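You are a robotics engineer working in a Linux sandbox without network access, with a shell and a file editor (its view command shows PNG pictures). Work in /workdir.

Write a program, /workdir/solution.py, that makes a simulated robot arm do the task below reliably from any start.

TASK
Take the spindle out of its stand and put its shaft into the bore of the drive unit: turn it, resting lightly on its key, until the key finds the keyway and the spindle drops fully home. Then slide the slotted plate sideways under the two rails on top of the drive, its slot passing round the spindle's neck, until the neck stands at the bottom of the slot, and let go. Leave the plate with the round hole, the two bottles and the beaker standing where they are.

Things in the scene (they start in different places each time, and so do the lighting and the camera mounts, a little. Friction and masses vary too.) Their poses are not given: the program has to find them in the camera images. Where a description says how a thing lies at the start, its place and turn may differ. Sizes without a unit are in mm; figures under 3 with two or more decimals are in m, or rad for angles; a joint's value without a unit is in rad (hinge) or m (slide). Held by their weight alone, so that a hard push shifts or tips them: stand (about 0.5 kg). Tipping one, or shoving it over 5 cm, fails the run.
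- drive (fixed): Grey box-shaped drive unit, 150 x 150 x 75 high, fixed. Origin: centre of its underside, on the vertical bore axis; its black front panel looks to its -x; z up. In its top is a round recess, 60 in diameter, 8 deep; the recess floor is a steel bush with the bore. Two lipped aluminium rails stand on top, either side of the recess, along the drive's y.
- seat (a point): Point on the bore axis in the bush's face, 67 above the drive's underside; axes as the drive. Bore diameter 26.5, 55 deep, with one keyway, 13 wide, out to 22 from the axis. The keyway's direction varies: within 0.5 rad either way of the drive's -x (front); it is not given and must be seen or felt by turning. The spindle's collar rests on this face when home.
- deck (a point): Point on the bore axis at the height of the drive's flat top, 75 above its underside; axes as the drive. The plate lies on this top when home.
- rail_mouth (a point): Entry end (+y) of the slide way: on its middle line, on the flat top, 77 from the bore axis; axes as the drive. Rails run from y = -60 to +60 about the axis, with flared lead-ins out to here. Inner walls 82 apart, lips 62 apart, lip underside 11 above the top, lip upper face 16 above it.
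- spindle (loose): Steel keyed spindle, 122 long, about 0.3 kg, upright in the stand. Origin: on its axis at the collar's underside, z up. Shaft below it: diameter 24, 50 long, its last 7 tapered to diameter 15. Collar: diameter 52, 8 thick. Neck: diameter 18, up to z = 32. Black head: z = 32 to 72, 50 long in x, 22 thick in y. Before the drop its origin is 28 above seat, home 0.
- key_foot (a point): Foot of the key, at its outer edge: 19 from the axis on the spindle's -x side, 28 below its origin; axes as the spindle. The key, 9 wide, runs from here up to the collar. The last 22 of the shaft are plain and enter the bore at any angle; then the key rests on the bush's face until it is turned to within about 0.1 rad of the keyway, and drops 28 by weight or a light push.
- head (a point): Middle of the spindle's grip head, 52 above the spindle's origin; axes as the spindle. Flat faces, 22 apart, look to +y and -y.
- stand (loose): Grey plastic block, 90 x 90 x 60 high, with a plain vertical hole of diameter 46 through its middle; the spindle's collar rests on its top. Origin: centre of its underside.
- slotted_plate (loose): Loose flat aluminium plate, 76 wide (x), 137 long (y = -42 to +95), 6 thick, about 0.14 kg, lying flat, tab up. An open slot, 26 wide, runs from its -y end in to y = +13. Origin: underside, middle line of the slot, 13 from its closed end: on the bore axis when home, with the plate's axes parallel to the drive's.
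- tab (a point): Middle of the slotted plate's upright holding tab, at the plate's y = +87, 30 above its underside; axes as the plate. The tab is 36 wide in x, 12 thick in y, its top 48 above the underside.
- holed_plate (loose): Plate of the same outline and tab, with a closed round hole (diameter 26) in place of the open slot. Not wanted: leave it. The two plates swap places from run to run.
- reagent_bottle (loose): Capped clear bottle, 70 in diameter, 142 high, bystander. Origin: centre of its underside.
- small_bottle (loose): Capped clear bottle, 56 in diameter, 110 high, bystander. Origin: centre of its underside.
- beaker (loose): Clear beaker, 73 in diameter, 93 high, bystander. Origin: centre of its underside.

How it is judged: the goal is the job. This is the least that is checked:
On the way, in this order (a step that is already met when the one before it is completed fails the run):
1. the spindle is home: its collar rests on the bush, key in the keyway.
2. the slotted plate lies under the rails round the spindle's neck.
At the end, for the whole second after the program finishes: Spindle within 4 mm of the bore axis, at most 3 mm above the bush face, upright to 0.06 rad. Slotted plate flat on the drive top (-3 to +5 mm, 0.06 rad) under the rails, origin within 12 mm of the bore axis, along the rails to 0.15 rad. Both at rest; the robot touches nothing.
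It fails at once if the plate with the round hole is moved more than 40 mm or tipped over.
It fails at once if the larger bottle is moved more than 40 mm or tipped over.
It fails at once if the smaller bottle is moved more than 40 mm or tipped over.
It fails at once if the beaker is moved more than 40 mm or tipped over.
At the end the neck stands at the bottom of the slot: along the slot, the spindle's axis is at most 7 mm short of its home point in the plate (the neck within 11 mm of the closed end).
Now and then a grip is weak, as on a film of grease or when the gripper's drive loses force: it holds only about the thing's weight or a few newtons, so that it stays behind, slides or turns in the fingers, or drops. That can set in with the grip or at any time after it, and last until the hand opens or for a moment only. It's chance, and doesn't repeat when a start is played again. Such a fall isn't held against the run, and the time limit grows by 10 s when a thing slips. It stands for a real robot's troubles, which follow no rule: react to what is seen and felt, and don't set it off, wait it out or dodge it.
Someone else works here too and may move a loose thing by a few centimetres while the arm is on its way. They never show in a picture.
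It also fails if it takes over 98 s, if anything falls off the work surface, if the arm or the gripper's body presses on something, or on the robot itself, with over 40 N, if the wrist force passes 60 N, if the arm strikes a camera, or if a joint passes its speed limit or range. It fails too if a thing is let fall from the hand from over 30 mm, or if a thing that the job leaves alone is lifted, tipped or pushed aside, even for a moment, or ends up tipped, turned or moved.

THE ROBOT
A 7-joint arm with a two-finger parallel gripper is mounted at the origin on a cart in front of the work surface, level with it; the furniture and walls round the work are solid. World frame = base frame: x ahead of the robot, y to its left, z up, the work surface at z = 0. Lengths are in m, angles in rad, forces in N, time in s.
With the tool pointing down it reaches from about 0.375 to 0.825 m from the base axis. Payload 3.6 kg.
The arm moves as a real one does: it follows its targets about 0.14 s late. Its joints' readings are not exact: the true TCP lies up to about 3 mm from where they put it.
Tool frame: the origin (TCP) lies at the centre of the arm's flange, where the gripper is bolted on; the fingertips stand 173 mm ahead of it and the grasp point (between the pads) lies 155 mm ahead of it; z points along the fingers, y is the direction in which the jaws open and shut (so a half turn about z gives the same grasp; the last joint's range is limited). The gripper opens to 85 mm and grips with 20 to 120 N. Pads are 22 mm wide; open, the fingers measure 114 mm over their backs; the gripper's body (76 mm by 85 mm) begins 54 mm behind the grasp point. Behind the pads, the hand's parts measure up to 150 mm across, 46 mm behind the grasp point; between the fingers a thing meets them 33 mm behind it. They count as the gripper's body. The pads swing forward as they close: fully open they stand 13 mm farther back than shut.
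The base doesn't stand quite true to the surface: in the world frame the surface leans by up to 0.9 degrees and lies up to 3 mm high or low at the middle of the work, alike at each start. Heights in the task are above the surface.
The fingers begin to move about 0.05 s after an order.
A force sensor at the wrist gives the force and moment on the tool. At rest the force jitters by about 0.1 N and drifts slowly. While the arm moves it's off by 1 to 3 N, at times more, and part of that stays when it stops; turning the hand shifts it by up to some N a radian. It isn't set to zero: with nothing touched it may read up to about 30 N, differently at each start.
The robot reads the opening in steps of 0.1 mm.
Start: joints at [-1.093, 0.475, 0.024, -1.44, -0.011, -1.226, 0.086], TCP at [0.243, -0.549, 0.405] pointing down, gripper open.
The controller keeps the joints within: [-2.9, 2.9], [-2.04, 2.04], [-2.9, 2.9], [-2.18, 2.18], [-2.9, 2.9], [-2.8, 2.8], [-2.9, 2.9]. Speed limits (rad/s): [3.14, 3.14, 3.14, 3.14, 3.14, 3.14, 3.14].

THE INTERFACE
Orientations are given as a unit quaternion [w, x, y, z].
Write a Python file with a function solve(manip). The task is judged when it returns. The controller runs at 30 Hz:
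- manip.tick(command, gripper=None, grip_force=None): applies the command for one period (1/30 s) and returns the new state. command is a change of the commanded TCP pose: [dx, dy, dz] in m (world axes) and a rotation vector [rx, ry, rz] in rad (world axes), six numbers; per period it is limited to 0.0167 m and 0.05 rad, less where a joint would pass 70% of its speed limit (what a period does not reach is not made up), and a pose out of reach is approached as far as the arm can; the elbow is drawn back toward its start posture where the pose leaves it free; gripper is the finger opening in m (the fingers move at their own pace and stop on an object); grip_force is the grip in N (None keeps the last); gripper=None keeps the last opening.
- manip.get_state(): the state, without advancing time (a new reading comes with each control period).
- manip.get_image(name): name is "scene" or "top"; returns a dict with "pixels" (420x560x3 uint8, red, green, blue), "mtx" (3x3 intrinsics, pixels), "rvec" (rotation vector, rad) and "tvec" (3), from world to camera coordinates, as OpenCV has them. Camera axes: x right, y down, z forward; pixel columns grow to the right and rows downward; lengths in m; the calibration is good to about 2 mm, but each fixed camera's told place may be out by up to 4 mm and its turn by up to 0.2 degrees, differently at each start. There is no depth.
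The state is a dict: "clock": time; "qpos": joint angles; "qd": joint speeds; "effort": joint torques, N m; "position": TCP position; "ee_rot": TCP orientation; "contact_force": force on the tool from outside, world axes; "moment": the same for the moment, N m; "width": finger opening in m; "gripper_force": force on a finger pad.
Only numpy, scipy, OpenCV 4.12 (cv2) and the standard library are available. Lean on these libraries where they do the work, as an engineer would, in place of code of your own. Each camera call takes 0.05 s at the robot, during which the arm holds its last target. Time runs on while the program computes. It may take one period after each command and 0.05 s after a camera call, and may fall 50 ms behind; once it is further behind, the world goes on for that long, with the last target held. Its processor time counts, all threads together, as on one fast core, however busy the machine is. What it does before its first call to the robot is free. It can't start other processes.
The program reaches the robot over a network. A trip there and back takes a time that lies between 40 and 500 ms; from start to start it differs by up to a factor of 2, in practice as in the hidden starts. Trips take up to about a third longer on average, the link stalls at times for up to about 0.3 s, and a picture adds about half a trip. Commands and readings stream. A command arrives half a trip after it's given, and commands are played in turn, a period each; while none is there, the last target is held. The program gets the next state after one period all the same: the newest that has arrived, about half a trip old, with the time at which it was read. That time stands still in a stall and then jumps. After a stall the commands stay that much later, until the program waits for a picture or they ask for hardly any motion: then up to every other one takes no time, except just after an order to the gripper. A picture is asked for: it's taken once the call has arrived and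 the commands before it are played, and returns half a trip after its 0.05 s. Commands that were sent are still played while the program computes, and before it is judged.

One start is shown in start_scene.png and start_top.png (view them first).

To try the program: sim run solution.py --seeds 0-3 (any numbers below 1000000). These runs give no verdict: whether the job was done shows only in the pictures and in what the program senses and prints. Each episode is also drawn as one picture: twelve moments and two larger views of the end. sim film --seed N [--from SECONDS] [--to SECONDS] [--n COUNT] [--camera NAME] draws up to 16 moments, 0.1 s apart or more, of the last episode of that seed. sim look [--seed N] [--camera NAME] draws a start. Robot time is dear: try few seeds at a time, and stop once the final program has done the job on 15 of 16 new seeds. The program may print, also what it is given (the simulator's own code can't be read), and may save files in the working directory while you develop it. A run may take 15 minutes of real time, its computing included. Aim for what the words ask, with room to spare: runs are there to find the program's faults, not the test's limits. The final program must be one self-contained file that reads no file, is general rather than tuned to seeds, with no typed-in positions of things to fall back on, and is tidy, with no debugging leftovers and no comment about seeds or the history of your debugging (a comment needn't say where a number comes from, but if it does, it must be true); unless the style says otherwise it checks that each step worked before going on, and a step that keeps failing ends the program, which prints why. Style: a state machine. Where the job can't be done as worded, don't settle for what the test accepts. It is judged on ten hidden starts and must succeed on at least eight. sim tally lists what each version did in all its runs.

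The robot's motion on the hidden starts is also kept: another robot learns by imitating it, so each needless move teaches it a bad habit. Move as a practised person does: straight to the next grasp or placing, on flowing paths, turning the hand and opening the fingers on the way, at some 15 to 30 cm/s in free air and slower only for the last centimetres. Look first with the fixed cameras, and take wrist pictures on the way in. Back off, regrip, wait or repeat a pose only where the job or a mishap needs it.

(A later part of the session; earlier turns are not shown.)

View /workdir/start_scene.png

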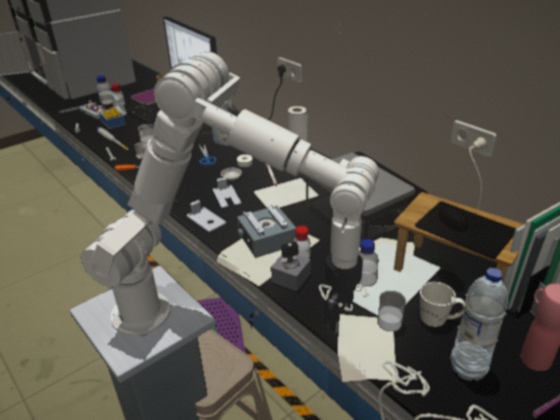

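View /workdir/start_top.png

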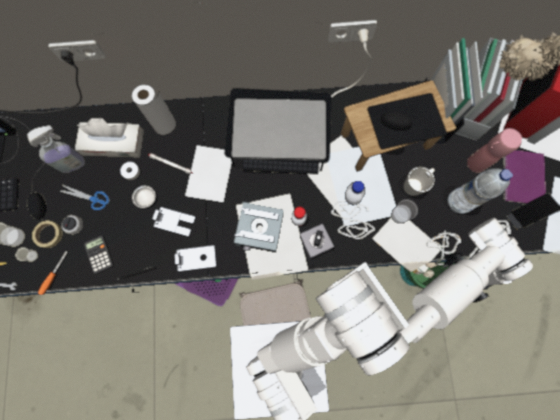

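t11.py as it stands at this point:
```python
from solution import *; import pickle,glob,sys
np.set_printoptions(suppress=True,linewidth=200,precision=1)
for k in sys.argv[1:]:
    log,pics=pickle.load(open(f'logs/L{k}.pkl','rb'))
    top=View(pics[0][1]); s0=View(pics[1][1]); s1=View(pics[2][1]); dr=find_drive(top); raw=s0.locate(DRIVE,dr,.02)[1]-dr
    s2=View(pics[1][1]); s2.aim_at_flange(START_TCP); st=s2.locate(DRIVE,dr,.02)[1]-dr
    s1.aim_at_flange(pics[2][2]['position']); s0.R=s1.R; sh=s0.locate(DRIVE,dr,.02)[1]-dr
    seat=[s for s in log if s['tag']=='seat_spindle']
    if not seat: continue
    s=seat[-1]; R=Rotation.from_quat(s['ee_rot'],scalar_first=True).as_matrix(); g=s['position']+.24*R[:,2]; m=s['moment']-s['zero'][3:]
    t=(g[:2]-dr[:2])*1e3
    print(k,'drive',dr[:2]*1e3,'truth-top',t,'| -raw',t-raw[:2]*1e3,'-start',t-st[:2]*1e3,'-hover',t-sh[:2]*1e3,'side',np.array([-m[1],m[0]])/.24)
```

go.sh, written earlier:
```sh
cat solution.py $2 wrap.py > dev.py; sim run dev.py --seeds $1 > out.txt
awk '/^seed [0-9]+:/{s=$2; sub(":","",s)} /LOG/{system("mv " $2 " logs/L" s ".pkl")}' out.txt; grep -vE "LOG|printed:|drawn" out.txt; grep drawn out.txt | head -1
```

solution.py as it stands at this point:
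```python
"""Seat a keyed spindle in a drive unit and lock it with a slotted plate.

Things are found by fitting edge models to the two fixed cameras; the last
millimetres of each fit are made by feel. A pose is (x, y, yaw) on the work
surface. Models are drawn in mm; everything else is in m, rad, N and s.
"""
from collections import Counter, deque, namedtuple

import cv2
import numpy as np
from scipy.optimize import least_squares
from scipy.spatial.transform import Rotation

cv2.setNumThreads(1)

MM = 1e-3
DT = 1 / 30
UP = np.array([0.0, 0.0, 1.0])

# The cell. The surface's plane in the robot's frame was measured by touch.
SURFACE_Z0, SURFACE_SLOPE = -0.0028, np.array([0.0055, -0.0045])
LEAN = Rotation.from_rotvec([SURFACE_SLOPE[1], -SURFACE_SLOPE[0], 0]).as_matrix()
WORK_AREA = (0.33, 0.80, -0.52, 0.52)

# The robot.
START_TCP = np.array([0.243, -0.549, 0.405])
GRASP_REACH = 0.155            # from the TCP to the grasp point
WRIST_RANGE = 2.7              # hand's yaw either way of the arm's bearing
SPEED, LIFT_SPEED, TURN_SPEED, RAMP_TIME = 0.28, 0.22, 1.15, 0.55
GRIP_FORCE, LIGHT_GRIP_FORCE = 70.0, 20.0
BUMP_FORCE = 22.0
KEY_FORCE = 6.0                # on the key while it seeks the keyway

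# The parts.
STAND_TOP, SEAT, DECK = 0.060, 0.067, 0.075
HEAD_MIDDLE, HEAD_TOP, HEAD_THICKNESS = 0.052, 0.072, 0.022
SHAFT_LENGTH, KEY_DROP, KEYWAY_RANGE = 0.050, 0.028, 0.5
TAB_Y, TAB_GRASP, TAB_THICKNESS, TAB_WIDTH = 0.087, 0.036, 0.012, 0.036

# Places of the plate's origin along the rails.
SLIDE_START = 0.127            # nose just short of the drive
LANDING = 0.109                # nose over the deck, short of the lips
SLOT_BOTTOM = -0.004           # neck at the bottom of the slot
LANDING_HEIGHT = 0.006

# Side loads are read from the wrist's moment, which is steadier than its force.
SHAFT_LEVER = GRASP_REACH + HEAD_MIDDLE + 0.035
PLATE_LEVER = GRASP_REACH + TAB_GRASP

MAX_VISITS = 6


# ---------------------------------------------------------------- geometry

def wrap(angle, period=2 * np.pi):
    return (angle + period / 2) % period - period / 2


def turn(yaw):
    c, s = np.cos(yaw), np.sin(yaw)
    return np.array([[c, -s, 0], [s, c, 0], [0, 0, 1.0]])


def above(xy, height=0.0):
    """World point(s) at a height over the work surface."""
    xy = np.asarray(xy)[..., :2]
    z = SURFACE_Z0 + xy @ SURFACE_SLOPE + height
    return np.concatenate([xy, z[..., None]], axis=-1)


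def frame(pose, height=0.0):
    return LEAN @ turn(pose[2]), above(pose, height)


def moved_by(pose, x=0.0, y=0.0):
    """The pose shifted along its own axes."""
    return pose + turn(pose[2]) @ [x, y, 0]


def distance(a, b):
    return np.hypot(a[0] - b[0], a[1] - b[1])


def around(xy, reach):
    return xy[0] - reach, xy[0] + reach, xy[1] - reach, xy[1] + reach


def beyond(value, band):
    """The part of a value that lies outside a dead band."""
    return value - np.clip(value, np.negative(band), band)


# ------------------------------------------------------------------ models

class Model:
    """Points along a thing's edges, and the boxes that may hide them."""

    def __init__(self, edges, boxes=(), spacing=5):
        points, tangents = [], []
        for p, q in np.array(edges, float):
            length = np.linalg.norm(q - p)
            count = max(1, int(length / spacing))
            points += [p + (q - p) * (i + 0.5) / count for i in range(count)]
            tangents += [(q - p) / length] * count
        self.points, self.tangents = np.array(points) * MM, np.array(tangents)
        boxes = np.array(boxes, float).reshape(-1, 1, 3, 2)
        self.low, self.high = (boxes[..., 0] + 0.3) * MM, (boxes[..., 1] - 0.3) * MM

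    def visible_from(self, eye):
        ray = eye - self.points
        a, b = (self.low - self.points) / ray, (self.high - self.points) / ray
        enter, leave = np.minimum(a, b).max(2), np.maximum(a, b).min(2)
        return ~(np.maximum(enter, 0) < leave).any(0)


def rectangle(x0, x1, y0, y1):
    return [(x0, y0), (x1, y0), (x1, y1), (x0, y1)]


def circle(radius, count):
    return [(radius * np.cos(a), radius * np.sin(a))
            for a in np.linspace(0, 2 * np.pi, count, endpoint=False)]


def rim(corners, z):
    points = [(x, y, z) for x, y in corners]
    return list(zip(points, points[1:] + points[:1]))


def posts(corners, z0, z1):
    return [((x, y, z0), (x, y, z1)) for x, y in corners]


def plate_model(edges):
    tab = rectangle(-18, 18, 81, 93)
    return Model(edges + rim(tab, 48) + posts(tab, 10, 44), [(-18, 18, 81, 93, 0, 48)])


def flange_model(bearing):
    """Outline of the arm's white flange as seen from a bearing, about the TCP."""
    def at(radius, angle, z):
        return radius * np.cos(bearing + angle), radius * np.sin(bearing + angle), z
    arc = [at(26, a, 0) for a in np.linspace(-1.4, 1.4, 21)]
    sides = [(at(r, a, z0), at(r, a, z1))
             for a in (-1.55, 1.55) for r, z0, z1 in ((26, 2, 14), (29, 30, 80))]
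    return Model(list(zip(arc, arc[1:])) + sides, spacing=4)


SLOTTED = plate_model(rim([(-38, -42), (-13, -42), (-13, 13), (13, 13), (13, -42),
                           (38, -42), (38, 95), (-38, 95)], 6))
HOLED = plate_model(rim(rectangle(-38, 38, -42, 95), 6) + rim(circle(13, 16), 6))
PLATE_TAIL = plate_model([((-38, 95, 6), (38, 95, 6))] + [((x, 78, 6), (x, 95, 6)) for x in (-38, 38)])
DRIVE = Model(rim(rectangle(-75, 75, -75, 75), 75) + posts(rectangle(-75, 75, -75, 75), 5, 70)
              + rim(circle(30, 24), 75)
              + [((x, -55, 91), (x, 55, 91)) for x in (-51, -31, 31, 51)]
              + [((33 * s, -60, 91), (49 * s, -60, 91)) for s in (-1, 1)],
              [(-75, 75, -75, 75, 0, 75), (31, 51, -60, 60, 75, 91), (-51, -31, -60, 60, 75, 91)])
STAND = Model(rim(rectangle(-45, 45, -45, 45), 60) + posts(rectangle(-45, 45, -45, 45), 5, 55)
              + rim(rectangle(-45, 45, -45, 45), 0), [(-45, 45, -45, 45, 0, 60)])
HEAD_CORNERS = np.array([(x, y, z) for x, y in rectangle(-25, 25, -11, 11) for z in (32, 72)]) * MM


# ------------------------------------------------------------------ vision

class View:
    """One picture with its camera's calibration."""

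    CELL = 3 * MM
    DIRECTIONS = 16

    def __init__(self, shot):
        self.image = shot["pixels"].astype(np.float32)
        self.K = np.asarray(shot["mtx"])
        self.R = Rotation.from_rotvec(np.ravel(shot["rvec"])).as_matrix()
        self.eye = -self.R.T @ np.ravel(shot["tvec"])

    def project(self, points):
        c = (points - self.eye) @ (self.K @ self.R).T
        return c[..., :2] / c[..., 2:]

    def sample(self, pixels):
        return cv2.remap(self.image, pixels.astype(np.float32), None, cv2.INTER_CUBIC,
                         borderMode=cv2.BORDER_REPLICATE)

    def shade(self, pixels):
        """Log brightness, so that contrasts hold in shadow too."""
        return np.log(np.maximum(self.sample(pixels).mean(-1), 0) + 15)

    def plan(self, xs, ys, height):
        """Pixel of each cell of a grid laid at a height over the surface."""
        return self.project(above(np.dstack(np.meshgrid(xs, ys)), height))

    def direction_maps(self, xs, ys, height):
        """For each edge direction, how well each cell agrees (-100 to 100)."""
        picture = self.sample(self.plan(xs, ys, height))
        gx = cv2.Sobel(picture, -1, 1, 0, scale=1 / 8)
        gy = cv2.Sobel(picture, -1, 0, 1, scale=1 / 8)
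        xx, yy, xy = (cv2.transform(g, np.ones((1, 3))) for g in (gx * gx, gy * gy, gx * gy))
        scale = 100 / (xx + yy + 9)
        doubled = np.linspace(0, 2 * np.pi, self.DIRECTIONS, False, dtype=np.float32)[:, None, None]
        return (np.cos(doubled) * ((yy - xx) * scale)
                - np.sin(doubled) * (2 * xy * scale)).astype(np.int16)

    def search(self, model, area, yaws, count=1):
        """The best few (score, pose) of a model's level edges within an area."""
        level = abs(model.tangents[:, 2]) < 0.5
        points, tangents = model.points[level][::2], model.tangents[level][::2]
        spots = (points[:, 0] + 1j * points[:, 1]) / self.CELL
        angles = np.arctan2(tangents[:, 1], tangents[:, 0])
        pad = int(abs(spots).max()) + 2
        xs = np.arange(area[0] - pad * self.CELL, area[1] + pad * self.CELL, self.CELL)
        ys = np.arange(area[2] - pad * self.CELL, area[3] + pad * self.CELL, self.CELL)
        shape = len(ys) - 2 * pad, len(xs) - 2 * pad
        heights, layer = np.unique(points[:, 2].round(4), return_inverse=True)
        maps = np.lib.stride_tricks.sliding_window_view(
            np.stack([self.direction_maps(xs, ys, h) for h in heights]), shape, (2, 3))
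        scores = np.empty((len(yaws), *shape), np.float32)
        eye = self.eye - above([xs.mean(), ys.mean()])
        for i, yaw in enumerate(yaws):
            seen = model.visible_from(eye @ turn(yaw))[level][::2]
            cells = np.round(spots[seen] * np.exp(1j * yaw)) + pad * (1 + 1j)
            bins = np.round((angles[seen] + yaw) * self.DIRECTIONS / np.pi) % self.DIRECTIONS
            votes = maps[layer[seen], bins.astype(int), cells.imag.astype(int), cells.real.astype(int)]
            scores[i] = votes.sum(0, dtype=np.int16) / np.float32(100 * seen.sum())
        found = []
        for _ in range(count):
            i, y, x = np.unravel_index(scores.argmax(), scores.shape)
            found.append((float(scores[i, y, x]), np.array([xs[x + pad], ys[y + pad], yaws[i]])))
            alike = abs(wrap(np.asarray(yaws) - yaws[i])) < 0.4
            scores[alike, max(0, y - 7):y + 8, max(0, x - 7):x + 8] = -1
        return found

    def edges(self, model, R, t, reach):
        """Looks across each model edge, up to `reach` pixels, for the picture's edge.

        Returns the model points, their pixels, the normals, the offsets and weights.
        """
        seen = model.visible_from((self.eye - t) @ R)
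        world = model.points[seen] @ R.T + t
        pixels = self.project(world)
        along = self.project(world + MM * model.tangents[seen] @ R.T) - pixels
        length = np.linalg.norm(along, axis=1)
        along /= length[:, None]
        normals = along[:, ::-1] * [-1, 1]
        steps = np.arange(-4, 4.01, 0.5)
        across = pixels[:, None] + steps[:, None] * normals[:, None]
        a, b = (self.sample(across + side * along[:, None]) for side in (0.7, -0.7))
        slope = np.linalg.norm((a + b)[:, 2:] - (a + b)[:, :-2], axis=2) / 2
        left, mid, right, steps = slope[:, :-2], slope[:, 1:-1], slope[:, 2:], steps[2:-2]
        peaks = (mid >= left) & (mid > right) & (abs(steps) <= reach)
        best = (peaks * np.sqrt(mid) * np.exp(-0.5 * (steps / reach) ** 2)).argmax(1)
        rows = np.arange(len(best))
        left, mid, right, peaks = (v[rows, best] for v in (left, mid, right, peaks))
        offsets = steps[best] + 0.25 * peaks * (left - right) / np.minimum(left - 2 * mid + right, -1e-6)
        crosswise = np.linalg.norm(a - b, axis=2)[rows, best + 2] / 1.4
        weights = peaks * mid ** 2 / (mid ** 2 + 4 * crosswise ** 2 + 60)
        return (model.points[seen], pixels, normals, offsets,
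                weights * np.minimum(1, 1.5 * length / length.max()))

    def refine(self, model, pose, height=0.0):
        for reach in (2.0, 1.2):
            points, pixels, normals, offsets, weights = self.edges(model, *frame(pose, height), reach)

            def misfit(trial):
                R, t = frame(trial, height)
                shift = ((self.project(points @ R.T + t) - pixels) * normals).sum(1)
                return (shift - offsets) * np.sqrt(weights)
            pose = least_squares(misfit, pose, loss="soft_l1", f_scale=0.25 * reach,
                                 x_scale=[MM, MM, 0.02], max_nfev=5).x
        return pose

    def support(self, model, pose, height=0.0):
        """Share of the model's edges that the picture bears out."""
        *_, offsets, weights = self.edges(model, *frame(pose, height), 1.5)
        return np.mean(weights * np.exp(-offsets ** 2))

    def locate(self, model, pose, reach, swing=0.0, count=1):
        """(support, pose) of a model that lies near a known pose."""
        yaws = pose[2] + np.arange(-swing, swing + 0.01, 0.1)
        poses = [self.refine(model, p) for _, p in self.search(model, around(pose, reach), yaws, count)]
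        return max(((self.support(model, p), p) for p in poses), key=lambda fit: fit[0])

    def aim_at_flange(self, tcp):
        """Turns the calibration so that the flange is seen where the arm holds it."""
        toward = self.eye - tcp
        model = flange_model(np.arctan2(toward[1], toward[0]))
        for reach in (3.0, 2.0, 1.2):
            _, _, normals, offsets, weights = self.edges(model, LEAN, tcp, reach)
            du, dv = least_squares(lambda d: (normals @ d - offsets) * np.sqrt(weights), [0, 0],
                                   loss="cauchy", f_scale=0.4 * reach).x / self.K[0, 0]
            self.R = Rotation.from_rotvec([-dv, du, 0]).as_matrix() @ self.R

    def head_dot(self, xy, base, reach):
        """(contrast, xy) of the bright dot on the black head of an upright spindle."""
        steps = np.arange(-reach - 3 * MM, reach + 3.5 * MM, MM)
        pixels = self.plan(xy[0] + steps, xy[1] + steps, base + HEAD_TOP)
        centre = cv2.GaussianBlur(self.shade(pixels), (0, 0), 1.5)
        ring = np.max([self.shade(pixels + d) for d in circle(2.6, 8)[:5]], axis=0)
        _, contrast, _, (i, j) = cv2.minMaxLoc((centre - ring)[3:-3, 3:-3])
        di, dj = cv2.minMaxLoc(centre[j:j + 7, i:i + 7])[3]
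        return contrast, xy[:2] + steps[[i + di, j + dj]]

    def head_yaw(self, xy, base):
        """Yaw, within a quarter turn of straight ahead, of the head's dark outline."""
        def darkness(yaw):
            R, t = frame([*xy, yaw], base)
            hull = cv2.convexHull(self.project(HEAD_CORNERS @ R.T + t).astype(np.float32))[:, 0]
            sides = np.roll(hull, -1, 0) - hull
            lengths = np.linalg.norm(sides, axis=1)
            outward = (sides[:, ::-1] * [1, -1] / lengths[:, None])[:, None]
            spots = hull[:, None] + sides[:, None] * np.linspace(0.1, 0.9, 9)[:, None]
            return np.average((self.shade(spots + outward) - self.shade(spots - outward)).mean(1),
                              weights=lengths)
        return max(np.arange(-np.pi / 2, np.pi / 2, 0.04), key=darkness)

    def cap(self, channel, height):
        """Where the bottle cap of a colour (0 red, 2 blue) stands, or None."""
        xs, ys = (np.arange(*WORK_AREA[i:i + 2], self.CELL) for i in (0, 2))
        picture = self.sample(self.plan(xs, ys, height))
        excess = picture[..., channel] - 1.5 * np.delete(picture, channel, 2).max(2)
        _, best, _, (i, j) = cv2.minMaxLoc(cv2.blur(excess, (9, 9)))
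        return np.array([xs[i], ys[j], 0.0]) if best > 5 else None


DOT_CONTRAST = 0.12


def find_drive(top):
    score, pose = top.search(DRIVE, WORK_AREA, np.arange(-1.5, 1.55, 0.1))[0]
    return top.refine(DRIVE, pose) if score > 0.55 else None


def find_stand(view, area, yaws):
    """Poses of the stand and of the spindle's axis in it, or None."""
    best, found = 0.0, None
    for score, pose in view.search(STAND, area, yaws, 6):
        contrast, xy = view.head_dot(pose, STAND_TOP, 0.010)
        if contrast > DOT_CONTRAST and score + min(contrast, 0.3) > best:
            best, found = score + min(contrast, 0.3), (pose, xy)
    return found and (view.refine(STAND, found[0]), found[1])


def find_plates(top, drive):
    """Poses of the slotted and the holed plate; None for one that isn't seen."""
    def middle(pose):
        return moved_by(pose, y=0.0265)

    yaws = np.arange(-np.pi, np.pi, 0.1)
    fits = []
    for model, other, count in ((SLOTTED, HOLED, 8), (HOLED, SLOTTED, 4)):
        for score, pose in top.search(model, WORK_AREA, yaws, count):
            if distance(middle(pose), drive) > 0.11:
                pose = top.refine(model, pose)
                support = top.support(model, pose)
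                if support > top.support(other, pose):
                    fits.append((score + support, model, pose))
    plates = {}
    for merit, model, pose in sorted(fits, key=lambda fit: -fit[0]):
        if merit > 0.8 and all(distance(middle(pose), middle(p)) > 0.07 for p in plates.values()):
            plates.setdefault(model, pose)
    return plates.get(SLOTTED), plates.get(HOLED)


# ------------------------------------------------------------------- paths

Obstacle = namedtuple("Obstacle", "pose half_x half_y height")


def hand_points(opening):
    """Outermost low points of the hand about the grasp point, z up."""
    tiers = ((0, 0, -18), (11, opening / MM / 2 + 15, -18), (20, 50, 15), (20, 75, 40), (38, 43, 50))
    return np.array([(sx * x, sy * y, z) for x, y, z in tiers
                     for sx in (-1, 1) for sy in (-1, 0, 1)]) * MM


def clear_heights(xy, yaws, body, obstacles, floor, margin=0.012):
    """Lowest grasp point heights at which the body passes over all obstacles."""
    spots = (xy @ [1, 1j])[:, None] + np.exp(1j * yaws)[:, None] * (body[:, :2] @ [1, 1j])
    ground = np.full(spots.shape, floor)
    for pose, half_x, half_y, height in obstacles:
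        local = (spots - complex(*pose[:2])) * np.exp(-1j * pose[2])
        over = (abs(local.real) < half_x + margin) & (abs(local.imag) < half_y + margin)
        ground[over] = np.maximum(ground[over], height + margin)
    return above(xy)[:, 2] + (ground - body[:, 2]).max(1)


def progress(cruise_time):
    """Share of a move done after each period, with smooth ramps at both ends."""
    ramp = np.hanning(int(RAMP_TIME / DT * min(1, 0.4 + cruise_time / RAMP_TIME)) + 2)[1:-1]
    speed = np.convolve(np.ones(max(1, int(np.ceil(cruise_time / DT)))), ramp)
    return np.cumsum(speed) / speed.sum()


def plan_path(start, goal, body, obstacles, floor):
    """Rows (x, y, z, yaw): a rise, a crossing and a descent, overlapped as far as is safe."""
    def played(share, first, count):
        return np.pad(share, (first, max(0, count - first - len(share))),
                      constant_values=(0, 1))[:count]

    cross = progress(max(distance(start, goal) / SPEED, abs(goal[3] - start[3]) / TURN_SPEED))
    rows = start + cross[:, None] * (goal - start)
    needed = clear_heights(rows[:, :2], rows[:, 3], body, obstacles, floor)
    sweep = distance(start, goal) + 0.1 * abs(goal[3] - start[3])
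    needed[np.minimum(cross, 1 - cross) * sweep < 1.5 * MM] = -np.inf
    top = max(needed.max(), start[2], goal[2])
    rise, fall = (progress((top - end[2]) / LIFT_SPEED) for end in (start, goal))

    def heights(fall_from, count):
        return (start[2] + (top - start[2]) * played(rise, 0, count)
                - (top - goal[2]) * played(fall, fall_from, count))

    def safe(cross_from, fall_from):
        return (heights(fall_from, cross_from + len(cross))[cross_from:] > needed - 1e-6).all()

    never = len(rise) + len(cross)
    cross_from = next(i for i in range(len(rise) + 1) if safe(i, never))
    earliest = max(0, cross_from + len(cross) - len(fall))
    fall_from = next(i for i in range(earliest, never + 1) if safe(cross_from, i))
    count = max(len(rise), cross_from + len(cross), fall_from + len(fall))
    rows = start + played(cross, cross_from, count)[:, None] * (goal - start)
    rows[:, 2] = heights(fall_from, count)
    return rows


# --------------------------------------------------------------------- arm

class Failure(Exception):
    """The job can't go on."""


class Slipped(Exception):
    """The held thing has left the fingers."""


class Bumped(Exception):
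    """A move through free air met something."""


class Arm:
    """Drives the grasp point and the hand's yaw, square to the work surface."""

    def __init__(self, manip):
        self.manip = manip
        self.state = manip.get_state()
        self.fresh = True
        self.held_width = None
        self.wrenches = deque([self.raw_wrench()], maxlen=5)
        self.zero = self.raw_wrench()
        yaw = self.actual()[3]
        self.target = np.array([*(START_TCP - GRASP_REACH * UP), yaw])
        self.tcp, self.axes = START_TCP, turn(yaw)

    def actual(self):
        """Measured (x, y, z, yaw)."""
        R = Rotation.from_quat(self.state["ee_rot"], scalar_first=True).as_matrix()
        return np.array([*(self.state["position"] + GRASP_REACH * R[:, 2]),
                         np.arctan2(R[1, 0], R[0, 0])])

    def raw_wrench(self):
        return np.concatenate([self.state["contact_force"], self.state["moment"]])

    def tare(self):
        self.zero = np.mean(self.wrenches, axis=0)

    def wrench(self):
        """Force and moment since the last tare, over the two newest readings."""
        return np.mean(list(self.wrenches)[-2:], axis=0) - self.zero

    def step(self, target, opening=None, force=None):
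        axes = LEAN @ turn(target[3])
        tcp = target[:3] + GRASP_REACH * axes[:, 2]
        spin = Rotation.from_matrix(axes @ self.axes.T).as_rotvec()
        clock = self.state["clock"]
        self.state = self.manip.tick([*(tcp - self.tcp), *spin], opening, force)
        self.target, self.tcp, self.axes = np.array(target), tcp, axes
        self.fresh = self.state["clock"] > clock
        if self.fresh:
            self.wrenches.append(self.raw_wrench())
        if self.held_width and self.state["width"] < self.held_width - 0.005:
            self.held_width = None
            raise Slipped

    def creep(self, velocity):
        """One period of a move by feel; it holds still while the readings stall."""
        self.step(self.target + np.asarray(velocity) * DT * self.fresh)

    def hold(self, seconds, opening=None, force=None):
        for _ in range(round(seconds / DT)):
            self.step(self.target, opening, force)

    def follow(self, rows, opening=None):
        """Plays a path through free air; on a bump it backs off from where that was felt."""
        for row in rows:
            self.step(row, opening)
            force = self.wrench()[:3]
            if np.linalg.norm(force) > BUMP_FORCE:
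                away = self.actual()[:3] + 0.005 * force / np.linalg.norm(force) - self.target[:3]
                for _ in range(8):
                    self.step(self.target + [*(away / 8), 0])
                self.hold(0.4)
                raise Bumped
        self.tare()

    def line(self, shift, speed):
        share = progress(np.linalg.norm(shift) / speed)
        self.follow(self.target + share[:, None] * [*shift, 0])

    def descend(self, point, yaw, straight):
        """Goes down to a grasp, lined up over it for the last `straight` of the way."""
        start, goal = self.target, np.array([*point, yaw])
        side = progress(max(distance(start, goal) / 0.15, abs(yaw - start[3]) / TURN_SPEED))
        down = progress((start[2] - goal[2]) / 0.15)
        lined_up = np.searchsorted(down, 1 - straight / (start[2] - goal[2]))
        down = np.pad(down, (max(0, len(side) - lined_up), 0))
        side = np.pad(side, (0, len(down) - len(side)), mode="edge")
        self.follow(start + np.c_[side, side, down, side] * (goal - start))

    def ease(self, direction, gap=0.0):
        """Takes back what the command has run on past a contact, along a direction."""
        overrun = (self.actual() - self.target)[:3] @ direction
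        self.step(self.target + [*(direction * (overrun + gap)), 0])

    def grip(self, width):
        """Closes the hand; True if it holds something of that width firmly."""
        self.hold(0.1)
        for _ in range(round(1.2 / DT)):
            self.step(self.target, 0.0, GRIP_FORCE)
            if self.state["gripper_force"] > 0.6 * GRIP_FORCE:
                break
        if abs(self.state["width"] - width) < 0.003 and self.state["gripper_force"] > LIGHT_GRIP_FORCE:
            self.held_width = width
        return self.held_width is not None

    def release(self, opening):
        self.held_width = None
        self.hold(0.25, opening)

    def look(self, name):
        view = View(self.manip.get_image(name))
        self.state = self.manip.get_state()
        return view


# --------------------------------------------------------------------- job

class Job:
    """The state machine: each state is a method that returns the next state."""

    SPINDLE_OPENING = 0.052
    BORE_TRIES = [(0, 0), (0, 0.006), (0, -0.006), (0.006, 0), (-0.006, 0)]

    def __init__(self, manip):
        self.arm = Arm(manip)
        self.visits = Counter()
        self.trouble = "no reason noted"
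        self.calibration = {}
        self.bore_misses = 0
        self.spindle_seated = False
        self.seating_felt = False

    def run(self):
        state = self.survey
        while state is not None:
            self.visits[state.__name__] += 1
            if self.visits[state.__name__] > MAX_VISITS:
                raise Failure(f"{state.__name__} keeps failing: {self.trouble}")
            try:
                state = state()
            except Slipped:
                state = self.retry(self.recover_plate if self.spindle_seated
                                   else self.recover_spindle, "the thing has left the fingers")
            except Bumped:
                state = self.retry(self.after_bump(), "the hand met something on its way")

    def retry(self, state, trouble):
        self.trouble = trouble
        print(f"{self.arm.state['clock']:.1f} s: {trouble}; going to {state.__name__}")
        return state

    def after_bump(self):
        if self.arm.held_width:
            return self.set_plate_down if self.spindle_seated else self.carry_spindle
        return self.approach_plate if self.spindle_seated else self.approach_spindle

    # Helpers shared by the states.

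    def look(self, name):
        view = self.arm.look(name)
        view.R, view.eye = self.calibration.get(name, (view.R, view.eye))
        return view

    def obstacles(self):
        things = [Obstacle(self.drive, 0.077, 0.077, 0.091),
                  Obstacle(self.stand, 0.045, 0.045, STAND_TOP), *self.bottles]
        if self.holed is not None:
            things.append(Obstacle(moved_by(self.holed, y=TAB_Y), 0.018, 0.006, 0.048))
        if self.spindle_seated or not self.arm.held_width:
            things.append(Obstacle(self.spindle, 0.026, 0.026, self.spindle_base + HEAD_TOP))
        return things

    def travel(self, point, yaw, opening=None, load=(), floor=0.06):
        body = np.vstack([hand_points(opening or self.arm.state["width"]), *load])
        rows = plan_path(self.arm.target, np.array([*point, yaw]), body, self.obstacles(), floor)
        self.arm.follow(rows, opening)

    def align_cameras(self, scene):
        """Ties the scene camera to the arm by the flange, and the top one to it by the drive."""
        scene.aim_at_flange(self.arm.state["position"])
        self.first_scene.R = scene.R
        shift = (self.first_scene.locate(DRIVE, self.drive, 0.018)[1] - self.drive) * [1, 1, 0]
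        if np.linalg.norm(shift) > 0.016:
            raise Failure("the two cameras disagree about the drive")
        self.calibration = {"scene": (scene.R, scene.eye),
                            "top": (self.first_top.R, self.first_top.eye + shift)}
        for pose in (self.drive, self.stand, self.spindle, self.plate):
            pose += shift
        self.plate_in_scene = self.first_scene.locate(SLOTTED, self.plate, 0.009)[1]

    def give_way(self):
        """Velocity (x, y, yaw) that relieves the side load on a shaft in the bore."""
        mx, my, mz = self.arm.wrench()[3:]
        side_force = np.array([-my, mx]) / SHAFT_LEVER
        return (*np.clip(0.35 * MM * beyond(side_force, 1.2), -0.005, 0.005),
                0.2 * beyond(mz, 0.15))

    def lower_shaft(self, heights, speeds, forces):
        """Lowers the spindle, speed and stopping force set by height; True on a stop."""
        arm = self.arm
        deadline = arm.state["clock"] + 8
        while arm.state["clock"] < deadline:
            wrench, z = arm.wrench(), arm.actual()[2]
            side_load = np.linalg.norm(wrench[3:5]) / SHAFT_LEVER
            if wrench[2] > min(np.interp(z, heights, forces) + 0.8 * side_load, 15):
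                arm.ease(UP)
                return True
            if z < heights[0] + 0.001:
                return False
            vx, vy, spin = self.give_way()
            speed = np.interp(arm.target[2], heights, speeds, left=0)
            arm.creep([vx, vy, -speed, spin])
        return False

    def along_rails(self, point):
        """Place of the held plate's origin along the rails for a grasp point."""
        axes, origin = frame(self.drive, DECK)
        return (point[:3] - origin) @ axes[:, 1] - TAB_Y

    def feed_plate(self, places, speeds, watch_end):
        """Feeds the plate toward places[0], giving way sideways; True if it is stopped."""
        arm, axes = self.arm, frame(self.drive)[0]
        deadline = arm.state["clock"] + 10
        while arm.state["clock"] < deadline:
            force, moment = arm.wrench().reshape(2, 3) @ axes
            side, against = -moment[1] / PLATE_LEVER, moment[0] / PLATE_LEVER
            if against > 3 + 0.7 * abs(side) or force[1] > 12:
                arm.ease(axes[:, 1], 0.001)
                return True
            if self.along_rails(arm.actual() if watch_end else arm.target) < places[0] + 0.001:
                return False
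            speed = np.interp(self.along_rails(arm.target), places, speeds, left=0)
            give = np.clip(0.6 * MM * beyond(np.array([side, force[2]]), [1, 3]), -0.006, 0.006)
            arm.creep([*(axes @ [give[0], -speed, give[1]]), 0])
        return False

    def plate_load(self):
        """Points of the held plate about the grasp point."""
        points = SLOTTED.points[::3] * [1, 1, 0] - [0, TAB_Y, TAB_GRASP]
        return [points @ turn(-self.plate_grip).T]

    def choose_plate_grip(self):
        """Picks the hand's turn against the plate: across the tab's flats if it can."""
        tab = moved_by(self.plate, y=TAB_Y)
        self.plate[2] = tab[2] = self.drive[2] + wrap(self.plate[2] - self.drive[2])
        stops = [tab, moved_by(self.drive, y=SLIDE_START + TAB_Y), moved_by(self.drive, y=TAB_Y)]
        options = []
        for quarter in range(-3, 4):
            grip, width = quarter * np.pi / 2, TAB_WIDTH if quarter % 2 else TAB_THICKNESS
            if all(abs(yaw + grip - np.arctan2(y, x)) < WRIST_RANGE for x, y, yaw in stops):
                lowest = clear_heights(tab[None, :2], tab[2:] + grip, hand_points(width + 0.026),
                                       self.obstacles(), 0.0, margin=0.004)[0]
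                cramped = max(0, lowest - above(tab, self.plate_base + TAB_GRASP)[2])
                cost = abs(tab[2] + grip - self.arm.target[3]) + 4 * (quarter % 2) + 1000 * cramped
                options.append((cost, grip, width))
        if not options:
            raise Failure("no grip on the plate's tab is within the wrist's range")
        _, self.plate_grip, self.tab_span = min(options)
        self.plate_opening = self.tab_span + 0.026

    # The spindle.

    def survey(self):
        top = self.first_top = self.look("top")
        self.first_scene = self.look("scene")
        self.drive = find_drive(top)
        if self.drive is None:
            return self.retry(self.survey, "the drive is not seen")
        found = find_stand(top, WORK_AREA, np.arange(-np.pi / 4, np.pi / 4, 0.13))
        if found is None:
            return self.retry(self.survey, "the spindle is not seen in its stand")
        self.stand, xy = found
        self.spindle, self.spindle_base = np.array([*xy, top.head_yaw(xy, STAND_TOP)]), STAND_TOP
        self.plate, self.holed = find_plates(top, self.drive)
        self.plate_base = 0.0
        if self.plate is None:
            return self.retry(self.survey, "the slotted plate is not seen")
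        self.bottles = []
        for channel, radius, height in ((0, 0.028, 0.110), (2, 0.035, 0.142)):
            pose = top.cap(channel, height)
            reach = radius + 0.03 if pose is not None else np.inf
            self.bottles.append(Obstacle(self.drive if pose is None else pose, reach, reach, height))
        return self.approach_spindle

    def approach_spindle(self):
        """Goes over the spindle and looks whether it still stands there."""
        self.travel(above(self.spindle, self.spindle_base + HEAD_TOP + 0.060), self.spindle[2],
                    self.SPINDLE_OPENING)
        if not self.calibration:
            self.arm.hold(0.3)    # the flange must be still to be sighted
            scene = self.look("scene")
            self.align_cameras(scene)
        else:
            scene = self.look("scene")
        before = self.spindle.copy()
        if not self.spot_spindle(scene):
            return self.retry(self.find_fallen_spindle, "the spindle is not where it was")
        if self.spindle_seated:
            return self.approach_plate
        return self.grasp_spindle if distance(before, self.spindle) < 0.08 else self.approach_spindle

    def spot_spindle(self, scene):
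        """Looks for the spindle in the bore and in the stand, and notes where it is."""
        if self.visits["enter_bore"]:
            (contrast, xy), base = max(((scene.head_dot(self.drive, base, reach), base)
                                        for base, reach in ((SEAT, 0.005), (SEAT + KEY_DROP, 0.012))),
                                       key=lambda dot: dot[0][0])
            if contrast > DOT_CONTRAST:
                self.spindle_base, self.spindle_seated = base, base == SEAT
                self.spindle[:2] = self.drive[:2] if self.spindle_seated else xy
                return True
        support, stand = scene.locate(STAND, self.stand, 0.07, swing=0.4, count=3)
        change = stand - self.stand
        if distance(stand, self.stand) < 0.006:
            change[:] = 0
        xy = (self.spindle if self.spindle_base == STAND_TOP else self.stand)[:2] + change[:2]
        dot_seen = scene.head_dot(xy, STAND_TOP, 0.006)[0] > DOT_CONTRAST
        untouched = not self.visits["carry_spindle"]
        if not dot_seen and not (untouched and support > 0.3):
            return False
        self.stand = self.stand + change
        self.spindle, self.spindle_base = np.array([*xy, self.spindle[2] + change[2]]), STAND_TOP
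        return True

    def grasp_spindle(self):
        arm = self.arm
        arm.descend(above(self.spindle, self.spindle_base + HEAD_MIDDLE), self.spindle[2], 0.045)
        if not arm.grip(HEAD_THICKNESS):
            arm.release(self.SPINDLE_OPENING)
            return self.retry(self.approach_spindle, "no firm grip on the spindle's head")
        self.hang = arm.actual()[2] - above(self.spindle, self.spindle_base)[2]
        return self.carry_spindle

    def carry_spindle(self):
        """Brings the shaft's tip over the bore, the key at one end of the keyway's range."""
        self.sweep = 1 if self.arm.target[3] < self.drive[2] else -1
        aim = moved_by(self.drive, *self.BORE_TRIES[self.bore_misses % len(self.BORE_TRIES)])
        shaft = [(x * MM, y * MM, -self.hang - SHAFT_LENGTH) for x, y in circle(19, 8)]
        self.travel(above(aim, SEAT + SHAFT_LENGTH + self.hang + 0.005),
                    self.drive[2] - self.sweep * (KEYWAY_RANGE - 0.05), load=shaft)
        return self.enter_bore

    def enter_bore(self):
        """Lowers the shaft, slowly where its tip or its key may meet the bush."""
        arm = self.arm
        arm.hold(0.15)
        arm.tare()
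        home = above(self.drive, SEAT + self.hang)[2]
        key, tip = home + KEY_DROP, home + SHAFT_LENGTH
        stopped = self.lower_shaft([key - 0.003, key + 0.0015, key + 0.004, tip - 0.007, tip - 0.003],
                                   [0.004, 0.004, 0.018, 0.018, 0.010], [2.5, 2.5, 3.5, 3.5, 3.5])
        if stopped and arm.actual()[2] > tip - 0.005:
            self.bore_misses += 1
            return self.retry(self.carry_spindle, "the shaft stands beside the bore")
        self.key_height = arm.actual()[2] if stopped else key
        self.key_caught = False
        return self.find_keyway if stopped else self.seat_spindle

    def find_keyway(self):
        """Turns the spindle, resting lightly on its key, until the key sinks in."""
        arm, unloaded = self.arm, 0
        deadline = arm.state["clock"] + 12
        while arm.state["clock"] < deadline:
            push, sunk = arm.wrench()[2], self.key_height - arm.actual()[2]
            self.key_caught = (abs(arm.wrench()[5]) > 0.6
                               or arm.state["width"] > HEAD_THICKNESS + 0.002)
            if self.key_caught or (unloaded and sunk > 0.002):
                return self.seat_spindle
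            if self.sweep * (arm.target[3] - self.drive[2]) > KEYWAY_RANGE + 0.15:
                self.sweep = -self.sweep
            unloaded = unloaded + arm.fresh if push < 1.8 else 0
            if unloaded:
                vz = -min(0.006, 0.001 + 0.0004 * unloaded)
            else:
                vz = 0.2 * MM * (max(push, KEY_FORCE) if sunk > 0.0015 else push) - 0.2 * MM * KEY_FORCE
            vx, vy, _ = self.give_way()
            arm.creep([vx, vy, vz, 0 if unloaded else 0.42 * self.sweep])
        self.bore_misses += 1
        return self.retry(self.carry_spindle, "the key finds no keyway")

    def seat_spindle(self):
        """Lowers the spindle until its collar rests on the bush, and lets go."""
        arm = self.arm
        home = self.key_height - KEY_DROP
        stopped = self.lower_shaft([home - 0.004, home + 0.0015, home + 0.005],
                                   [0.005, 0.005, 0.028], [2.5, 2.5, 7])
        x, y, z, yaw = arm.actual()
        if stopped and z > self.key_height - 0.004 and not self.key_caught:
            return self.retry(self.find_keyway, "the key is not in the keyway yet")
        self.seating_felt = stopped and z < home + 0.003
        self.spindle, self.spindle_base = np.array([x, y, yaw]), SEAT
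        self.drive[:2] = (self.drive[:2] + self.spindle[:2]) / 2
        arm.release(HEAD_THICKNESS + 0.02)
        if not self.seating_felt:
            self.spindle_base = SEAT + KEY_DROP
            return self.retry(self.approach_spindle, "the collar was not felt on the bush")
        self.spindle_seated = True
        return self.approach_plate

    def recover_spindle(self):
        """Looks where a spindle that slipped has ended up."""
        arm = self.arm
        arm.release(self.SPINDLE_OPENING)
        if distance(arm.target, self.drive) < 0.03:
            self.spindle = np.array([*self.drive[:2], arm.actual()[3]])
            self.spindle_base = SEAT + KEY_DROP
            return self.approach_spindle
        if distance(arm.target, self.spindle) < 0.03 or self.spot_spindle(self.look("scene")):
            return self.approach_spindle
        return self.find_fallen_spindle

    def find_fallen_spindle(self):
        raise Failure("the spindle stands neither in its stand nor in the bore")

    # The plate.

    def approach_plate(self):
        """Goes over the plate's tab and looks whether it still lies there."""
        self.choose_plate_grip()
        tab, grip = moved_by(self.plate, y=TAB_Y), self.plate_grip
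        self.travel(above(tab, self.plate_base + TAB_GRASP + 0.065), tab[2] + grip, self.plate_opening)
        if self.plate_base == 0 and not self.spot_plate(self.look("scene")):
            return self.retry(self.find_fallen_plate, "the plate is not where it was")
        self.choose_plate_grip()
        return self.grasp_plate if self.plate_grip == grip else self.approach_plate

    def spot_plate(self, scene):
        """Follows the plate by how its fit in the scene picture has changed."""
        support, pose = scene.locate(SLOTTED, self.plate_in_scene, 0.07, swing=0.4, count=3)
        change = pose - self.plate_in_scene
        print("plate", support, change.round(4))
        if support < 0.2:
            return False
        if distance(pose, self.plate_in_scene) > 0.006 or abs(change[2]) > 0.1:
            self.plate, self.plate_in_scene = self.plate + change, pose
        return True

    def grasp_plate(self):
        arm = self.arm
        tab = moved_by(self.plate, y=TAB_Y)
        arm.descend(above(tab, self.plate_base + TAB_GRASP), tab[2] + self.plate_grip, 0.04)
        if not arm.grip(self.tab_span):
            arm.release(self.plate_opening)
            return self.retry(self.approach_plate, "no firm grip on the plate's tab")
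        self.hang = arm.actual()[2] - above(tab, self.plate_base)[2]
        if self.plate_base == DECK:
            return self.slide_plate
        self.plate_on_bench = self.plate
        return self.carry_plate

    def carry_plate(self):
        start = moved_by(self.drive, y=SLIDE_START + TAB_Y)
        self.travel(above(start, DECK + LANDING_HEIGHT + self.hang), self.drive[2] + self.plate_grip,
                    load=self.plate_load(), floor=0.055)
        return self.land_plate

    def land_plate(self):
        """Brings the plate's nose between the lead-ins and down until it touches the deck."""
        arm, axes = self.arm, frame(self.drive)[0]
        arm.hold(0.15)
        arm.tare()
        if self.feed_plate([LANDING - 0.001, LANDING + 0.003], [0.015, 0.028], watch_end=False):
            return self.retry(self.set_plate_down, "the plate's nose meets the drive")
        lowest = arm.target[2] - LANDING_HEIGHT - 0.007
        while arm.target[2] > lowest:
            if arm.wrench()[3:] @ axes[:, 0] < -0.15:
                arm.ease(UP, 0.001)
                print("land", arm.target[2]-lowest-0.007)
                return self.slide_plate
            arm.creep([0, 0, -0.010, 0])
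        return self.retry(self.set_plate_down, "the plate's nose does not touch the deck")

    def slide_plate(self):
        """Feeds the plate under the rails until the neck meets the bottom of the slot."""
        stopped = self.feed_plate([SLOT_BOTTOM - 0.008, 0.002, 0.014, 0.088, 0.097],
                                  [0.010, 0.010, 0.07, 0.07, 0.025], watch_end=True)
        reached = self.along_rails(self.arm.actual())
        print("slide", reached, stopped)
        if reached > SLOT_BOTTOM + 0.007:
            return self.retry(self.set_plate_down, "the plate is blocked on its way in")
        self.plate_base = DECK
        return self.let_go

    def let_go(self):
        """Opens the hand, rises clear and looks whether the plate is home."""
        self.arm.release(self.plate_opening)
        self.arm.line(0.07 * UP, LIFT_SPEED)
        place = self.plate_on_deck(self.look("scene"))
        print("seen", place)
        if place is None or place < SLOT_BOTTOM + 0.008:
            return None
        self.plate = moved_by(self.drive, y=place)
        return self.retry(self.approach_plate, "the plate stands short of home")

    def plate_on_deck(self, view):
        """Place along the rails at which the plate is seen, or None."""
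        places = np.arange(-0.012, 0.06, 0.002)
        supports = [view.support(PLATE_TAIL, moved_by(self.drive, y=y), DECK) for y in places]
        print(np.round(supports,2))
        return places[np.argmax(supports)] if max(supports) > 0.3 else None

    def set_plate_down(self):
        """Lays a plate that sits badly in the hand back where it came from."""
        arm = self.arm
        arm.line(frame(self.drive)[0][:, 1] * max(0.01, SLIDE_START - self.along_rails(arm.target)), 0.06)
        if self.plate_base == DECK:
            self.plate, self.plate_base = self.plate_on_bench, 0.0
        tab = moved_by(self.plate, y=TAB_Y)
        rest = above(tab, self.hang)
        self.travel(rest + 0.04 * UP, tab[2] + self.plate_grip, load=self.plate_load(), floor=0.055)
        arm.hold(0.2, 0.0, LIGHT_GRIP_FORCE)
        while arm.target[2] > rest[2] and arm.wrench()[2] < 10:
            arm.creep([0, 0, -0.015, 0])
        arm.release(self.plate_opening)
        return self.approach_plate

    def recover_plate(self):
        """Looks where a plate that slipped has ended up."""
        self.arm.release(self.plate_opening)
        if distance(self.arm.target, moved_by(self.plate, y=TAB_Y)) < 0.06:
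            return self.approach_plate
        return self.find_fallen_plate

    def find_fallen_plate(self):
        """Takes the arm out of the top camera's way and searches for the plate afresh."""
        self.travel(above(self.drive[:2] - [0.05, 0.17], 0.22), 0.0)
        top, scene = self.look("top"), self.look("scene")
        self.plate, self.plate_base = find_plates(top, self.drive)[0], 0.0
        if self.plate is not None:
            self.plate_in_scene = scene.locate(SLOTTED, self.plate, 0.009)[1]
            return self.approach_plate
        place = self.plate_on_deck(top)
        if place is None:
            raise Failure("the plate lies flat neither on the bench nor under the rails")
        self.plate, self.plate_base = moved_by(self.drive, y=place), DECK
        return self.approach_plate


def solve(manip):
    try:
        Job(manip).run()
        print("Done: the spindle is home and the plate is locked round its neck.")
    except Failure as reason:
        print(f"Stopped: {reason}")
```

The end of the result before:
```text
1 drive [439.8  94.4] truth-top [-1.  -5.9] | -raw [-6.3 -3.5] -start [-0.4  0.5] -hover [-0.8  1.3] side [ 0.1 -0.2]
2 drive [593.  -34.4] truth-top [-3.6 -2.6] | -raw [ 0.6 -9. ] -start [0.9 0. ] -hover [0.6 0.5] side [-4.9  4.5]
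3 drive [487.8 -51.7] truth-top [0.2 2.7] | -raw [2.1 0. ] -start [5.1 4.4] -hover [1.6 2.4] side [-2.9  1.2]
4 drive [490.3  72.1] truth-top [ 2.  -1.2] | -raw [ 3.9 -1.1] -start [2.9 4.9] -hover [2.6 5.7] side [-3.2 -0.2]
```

```bash
cd /workdir; cat > ed.py <<'E'
s=open('solution.py').read()
def rep(a,b):
    global s
    assert s.count(a)==1,(s.count(a),a); s=s.replace(a,b)
def between(a,b,new):
    global s
    i=s.index(a); j=s.index(b,i); s=s[:i]+new+s[j:]
def save(): open('solution.py','w').write(s)
E
python3 - <<'E'
from ed import *
between("    def align_cameras(","    def give_way(",'''    def align_cameras(self, scene):
        """Ties the scene camera to the arm by the flange, and the top one to it by the drive.

        The scene camera is trusted across its line of sight; along it the two share the say.
        """
        top, first = self.first_top, self.first_scene
        scene.aim_at_flange(self.arm.state["position"])
        first.R = scene.R
        gap = (first.locate(DRIVE, self.drive, 0.018)[1] - self.drive) * [1, 1, 0]
        if np.linalg.norm(gap) > 0.02:
            raise Failure("the two cameras disagree about the drive")
        self.sight_line = (self.drive - scene.eye) * [1, 1, 0] / distance(self.drive, scene.eye)
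        shift = gap - 0.35 * (gap @ self.sight_line) * self.sight_line
        scene.eye = first.eye = first.eye + shift - gap
        self.calibration = {"scene": (scene.R, scene.eye), "top": (top.R, top.eye + shift)}
        for pose in (self.drive, self.stand, self.spindle, self.plate):
            pose += shift
        self.plate_in_scene = first.locate(SLOTTED, self.plate, 0.009)[1]

''')
rep("arc = [at(26, a, 0) for","arc = [at(26, a, -1.5) for")
rep("""            self.step(row, opening)
            force = self.wrench()[:3]
            if np.linalg.norm(force) > BUMP_FORCE:
""","""            heading = (row - self.actual())[:3]
            self.step(row, opening)
            force = self.wrench()[:3]
            if np.linalg.norm(force) > BUMP_FORCE and force @ heading < -BUMP_FORCE * 0.002:
""")
rep('''    def line(self, shift, speed):
        share = progress(np.linalg.norm(shift) / speed)
        self.follow(self.target + share[:, None] * [*shift, 0])
''','''    def line(self, shift, speed, spin=0.0):
        share = progress(max(np.linalg.norm(shift) / speed, abs(spin) / TURN_SPEED))
        self.follow(self.target + share[:, None] * [*shift, spin])
''')
rep("""    BORE_TRIES = [(0, 0), (0, 0.006), (0, -0.006), (0.006, 0), (-0.006, 0)]
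""","""    # Aims tried for the bore: (along, across) the scene camera's line of sight.
    BORE_TRIES = np.array([(0, 0), (6, 0), (-6, 0), (0, 7), (0, -7)]) * MM
""")
between("    def carry_spindle(","    def enter_bore(",'''    def bore_approach(self):
        """Grasp point and yaw with the tip over the bore, the key at one end of its range."""
        self.sweep = 1 if self.arm.target[3] < self.drive[2] else -1
        along, across = self.BORE_TRIES[self.bore_misses % len(self.BORE_TRIES)]
        aim = self.drive + along * self.sight_line + across * np.cross(UP, self.sight_line)
        return (above(aim, SEAT + SHAFT_LENGTH + self.hang + 0.005),
                self.drive[2] - self.sweep * (KEYWAY_RANGE - 0.05))

    def carry_spindle(self):
        shaft = [(x * MM, y * MM, -self.hang - SHAFT_LENGTH) for x, y in circle(19, 8)]
        self.travel(*self.bore_approach(), load=shaft)
        return self.enter_bore

    def aim_again(self):
        """Lifts the tip off the bush and moves it to the next aim."""
        arm = self.arm
        self.bore_misses += 1
        point, yaw = self.bore_approach()
        arm.line(max(0.004, point[2] - arm.target[2]) * UP, 0.06)
        arm.line((point - arm.target[:3]) * [1, 1, 0], 0.03, yaw - arm.target[3])
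        return self.enter_bore

''')
rep("""            self.bore_misses += 1
            return self.retry(self.carry_spindle, "the shaft stands""","""            return self.retry(self.aim_again, "the shaft stands""")
rep("""        self.bore_misses += 1
        return self.retry(self.carry_spindle, "the key finds""","""        return self.retry(self.aim_again, "the key finds""")
rep("""[key - 0.003, key + 0.0015, key + 0.004, tip - 0.007, tip - 0.003],
                                   [0.004, 0.004, 0.018, 0.018, 0.010]""","""[key - 0.003, key + 0.001, key + 0.004, tip - 0.006, tip - 0.002],
                                   [0.003, 0.003, 0.02, 0.02, 0.009]""")
rep("        self.key_caught = False\n","        self.key_caught = False\n        print('key', self.key_height-key)\n")
rep("""[home - 0.004, home + 0.0015, home + 0.005],
                                   [0.005, 0.005, 0.028], [2.5, 2.5, 7])""","""[home - 0.004, home + 0.0003, home + 0.005],
                                   [0.002, 0.002, 0.03], [2.5, 2.5, 7])""")
save()
E
bash go.sh 4-7; python3 t11.py 4 5 6 7
```

```text
seed 4: ran (16.02 s, 0.34 s of it while the program computed)
  peaks (forces smoothed over 0.04 s; joint_speed as a share of its limit): {'wrist_N': 28.55, 'joint_speed': 0.21}
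    8.7 s: the shaft stands beside the bore; going to aim_again
    10.0 s: the hand met something on its way; going to carry_spindle
    10.8 s: the hand met something on its way; going to carry_spindle
    11.6 s: the hand met something on its way; going to carry_spindle
    12.4 s: the hand met something on its way; going to carry_spindle
    13.2 s: the hand met something on its way; going to carry_spindle
    14.0 s: the hand met something on its way; going to carry_spindle
    Stopped: carry_spindle keeps failing: the hand met something on its way
    approach_spindle@0.8(4N) grasp_spindle@2.9(8N) carry_spindle@4.7(8N) enter_bore@7.5(6N) aim_again@8.7(33N) carry_spindle@10.0(31N)
seed 5: ran (114.46 s, 0.45 s of it while the program computed)
  peaks (forces smoothed over 0.04 s; joint_speed as a share of its limit): {'wrist_N': 23.94, 'joint_speed': 0.36}
    key -1.193079768135874e-05
    plate 0.48321621679956406 [-0.0001  0.     -0.0038]
    land -0.0010690233113965853
    slide 0.10702877342076095 True
    26.3 s: the plate is blocked on its way in; going to set_plate_down
    plate 0.4683596213087956 [ 0.0002 -0.0003 -0.0252]
    40.8 s: the plate's nose meets the drive; going to set_plate_down
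    plate 0.46305231496594995 [ 0.001   0.0015 -0.0072]
    56.6 s: the plate's nose does not touch the deck; going to set_plate_down
    plate 0.4780275853435225 [-0.0011  0.0011 -0.0057]
    72.6 s: the plate's nose does not touch the deck; going to set_plate_down
    plate 0.48977404908341077 [-0.0006  0.0024 -0.005 ]
    88.7 s: the plate's nose does not touch the deck; going to set_plate_down
    plate 0.48113639402376385 [-0.0007  0.003  -0.0019]
    104.7 s: the plate's nose does not touch the deck; going to set_plate_down
    Stopped: approach_plate keeps failing: the plate's nose does not touch the deck
    approach_spindle@0.9(5N) grasp_spindle@3.3(2N) carry_spindle@5.0(6N) enter_bore@7.1(9N) find_keyway@10.0(14N) seat_spindle@13.3(15N) approach_plate@15.2(4N) grasp_plate@18.4(28N) carry_plate@19.9(4N) land_plate@23.5(10N) slide_plate@25.6(17N) set_plate_down@26.3(26N) approach_plate@33.8(1N) grasp_plate@34.9(29N) carry_plate@36.4(9N) land_plate@40.0(3N) set_plate_down@40.9(16N) approach_plate@48.0(10N) grasp_plate@49.2(8N) carry_plate@50.7(11N) land_plate@54.4(10N) set_plate_down@56.7(15N) approach_plate@64.1(4N) grasp_plate@65.4(7N) carry_plate@66.9(12N) land_plate@70.6(8N) set_plate_down@72.7(13N) approach_plate@80.2(1N) grasp_plate@81.3(21N) carry_plate@82.8(16N) land_plate@86.5(10N) set_plate_down@88.7(14N) approach_plate@96.2(2N) grasp_plate@97.3(3N) carry_plate@99.0(14N) land_plate@102.7(8N) set_plate_down@104.8(15N)
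seed 6: ran (89.39 s, 0.38 s of it while the program computed)
  peaks (forces smoothed over 0.04 s; joint_speed as a share of its limit): {'wrist_N': 31.32, 'joint_speed': 0.5}
    key 5.6171357471962446e-05
    plate 0.5312057263318795 [-0.0013 -0.0012 -0.0032]
    24.5 s: the plate's nose does not touch the deck; going to set_plate_down
    31.7 s: the hand met something on its way; going to approach_plate
    plate 0.5368614904879397 [-0.0018 -0.0012 -0.0077]
    39.1 s: the plate's nose does not touch the deck; going to set_plate_down
    plate 0.5649555882606263 [-0.0027 -0.0009 -0.0142]
    53.3 s: the plate's nose does not touch the deck; going to set_plate_down
    plate 0.5367295514988993 [-0.0029 -0.0007 -0.015 ]
    land -0.0002901884578389658
    slide 0.10485809078182656 True
    68.0 s: the plate is blocked on its way in; going to set_plate_down
    plate 0.5059087011097483 [-0.0035 -0.018  -0.    ]
    land 0.006095755326958239
    slide 0.10552816920282154 True
    80.9 s: the plate is blocked on its way in; going to set_plate_down
    Stopped: approach_plate keeps failing: the plate is blocked on its way in
    approach_spindle@0.9(4N) grasp_spindle@3.8(2N) carry_spindle@5.5(6N) enter_bore@7.4(10N) find_keyway@10.3(14N) seat_spindle@13.6(19N) approach_plate@15.5(26N) grasp_plate@18.3(24N) carry_plate@19.9(9N) land_plate@22.4(8N) set_plate_down@24.5(20N) approach_plate@30.8(27N) grasp_plate@32.9(3N) carry_plate@34.4(10N) land_plate@37.0(9N) set_plate_down@39.1(20N) approach_plate@45.6(2N) grasp_plate@46.9(2N) carry_plate@48.6(12N) land_plate@51.2(8N) set_plate_down@53.3(20N) approach_plate@59.7(2N) grasp_plate@61.0(17N) carry_plate@62.6(16N) land_plate@65.1(10N) slide_plate@67.1(20N) set_plate_down@68.1(34N) approach_plate@74.5(1N) grasp_plate@75.8(13N) carry_plate@77.3(12N) land_plate@79.8(12N) slide_plate@80.7(21N) set_plate_down@80.9(28N)
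seed 7: ran (20.13 s, 0.33 s of it while the program computed)
  peaks (forces smoothed over 0.04 s; joint_speed as a share of its limit): {'wrist_N': 27.45, 'joint_speed': 0.24}
    8.8 s: the shaft stands beside the bore; going to aim_again
    10.8 s: the shaft stands beside the bore; going to aim_again
    12.3 s: the hand met something on its way; going to carry_spindle
    13.5 s: the hand met something on its way; going to carry_spindle
    14.8 s: the hand met something on its way; going to carry_spindle
    16.0 s: the hand met something on its way; going to carry_spindle
    16.8 s: the hand met something on its way; going to carry_spindle
    18.0 s: the hand met something on its way; going to carry_spindle
    Stopped: carry_spindle keeps failing: the hand met something on its way
    approach_spindle@1.0(4N) grasp_spindle@3.7(16N) carry_spindle@5.4(6N) enter_bore@7.7(9N) aim_again@8.8(22N) enter_bore@9.7(9N) aim_again@10.8(23N) carry_spindle@12.4(24N)
4 run
seed 4 drawn, picture: /workdir/pics/film_33_4.png
5 drive [574.1 -30.6] truth-top [-2.8  1.6] | -raw [-2.8  0.8] -start [5.5 8.7] -hover [1.1 6.5] side [-0.5  4. ]
6 drive [552.6 -39.9] truth-top [-4.6  0.2] | -raw [-6.5 -5. ] -start [5.7 7.2] -hover [0.2 7.1] side [-3.9  3.3]
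```

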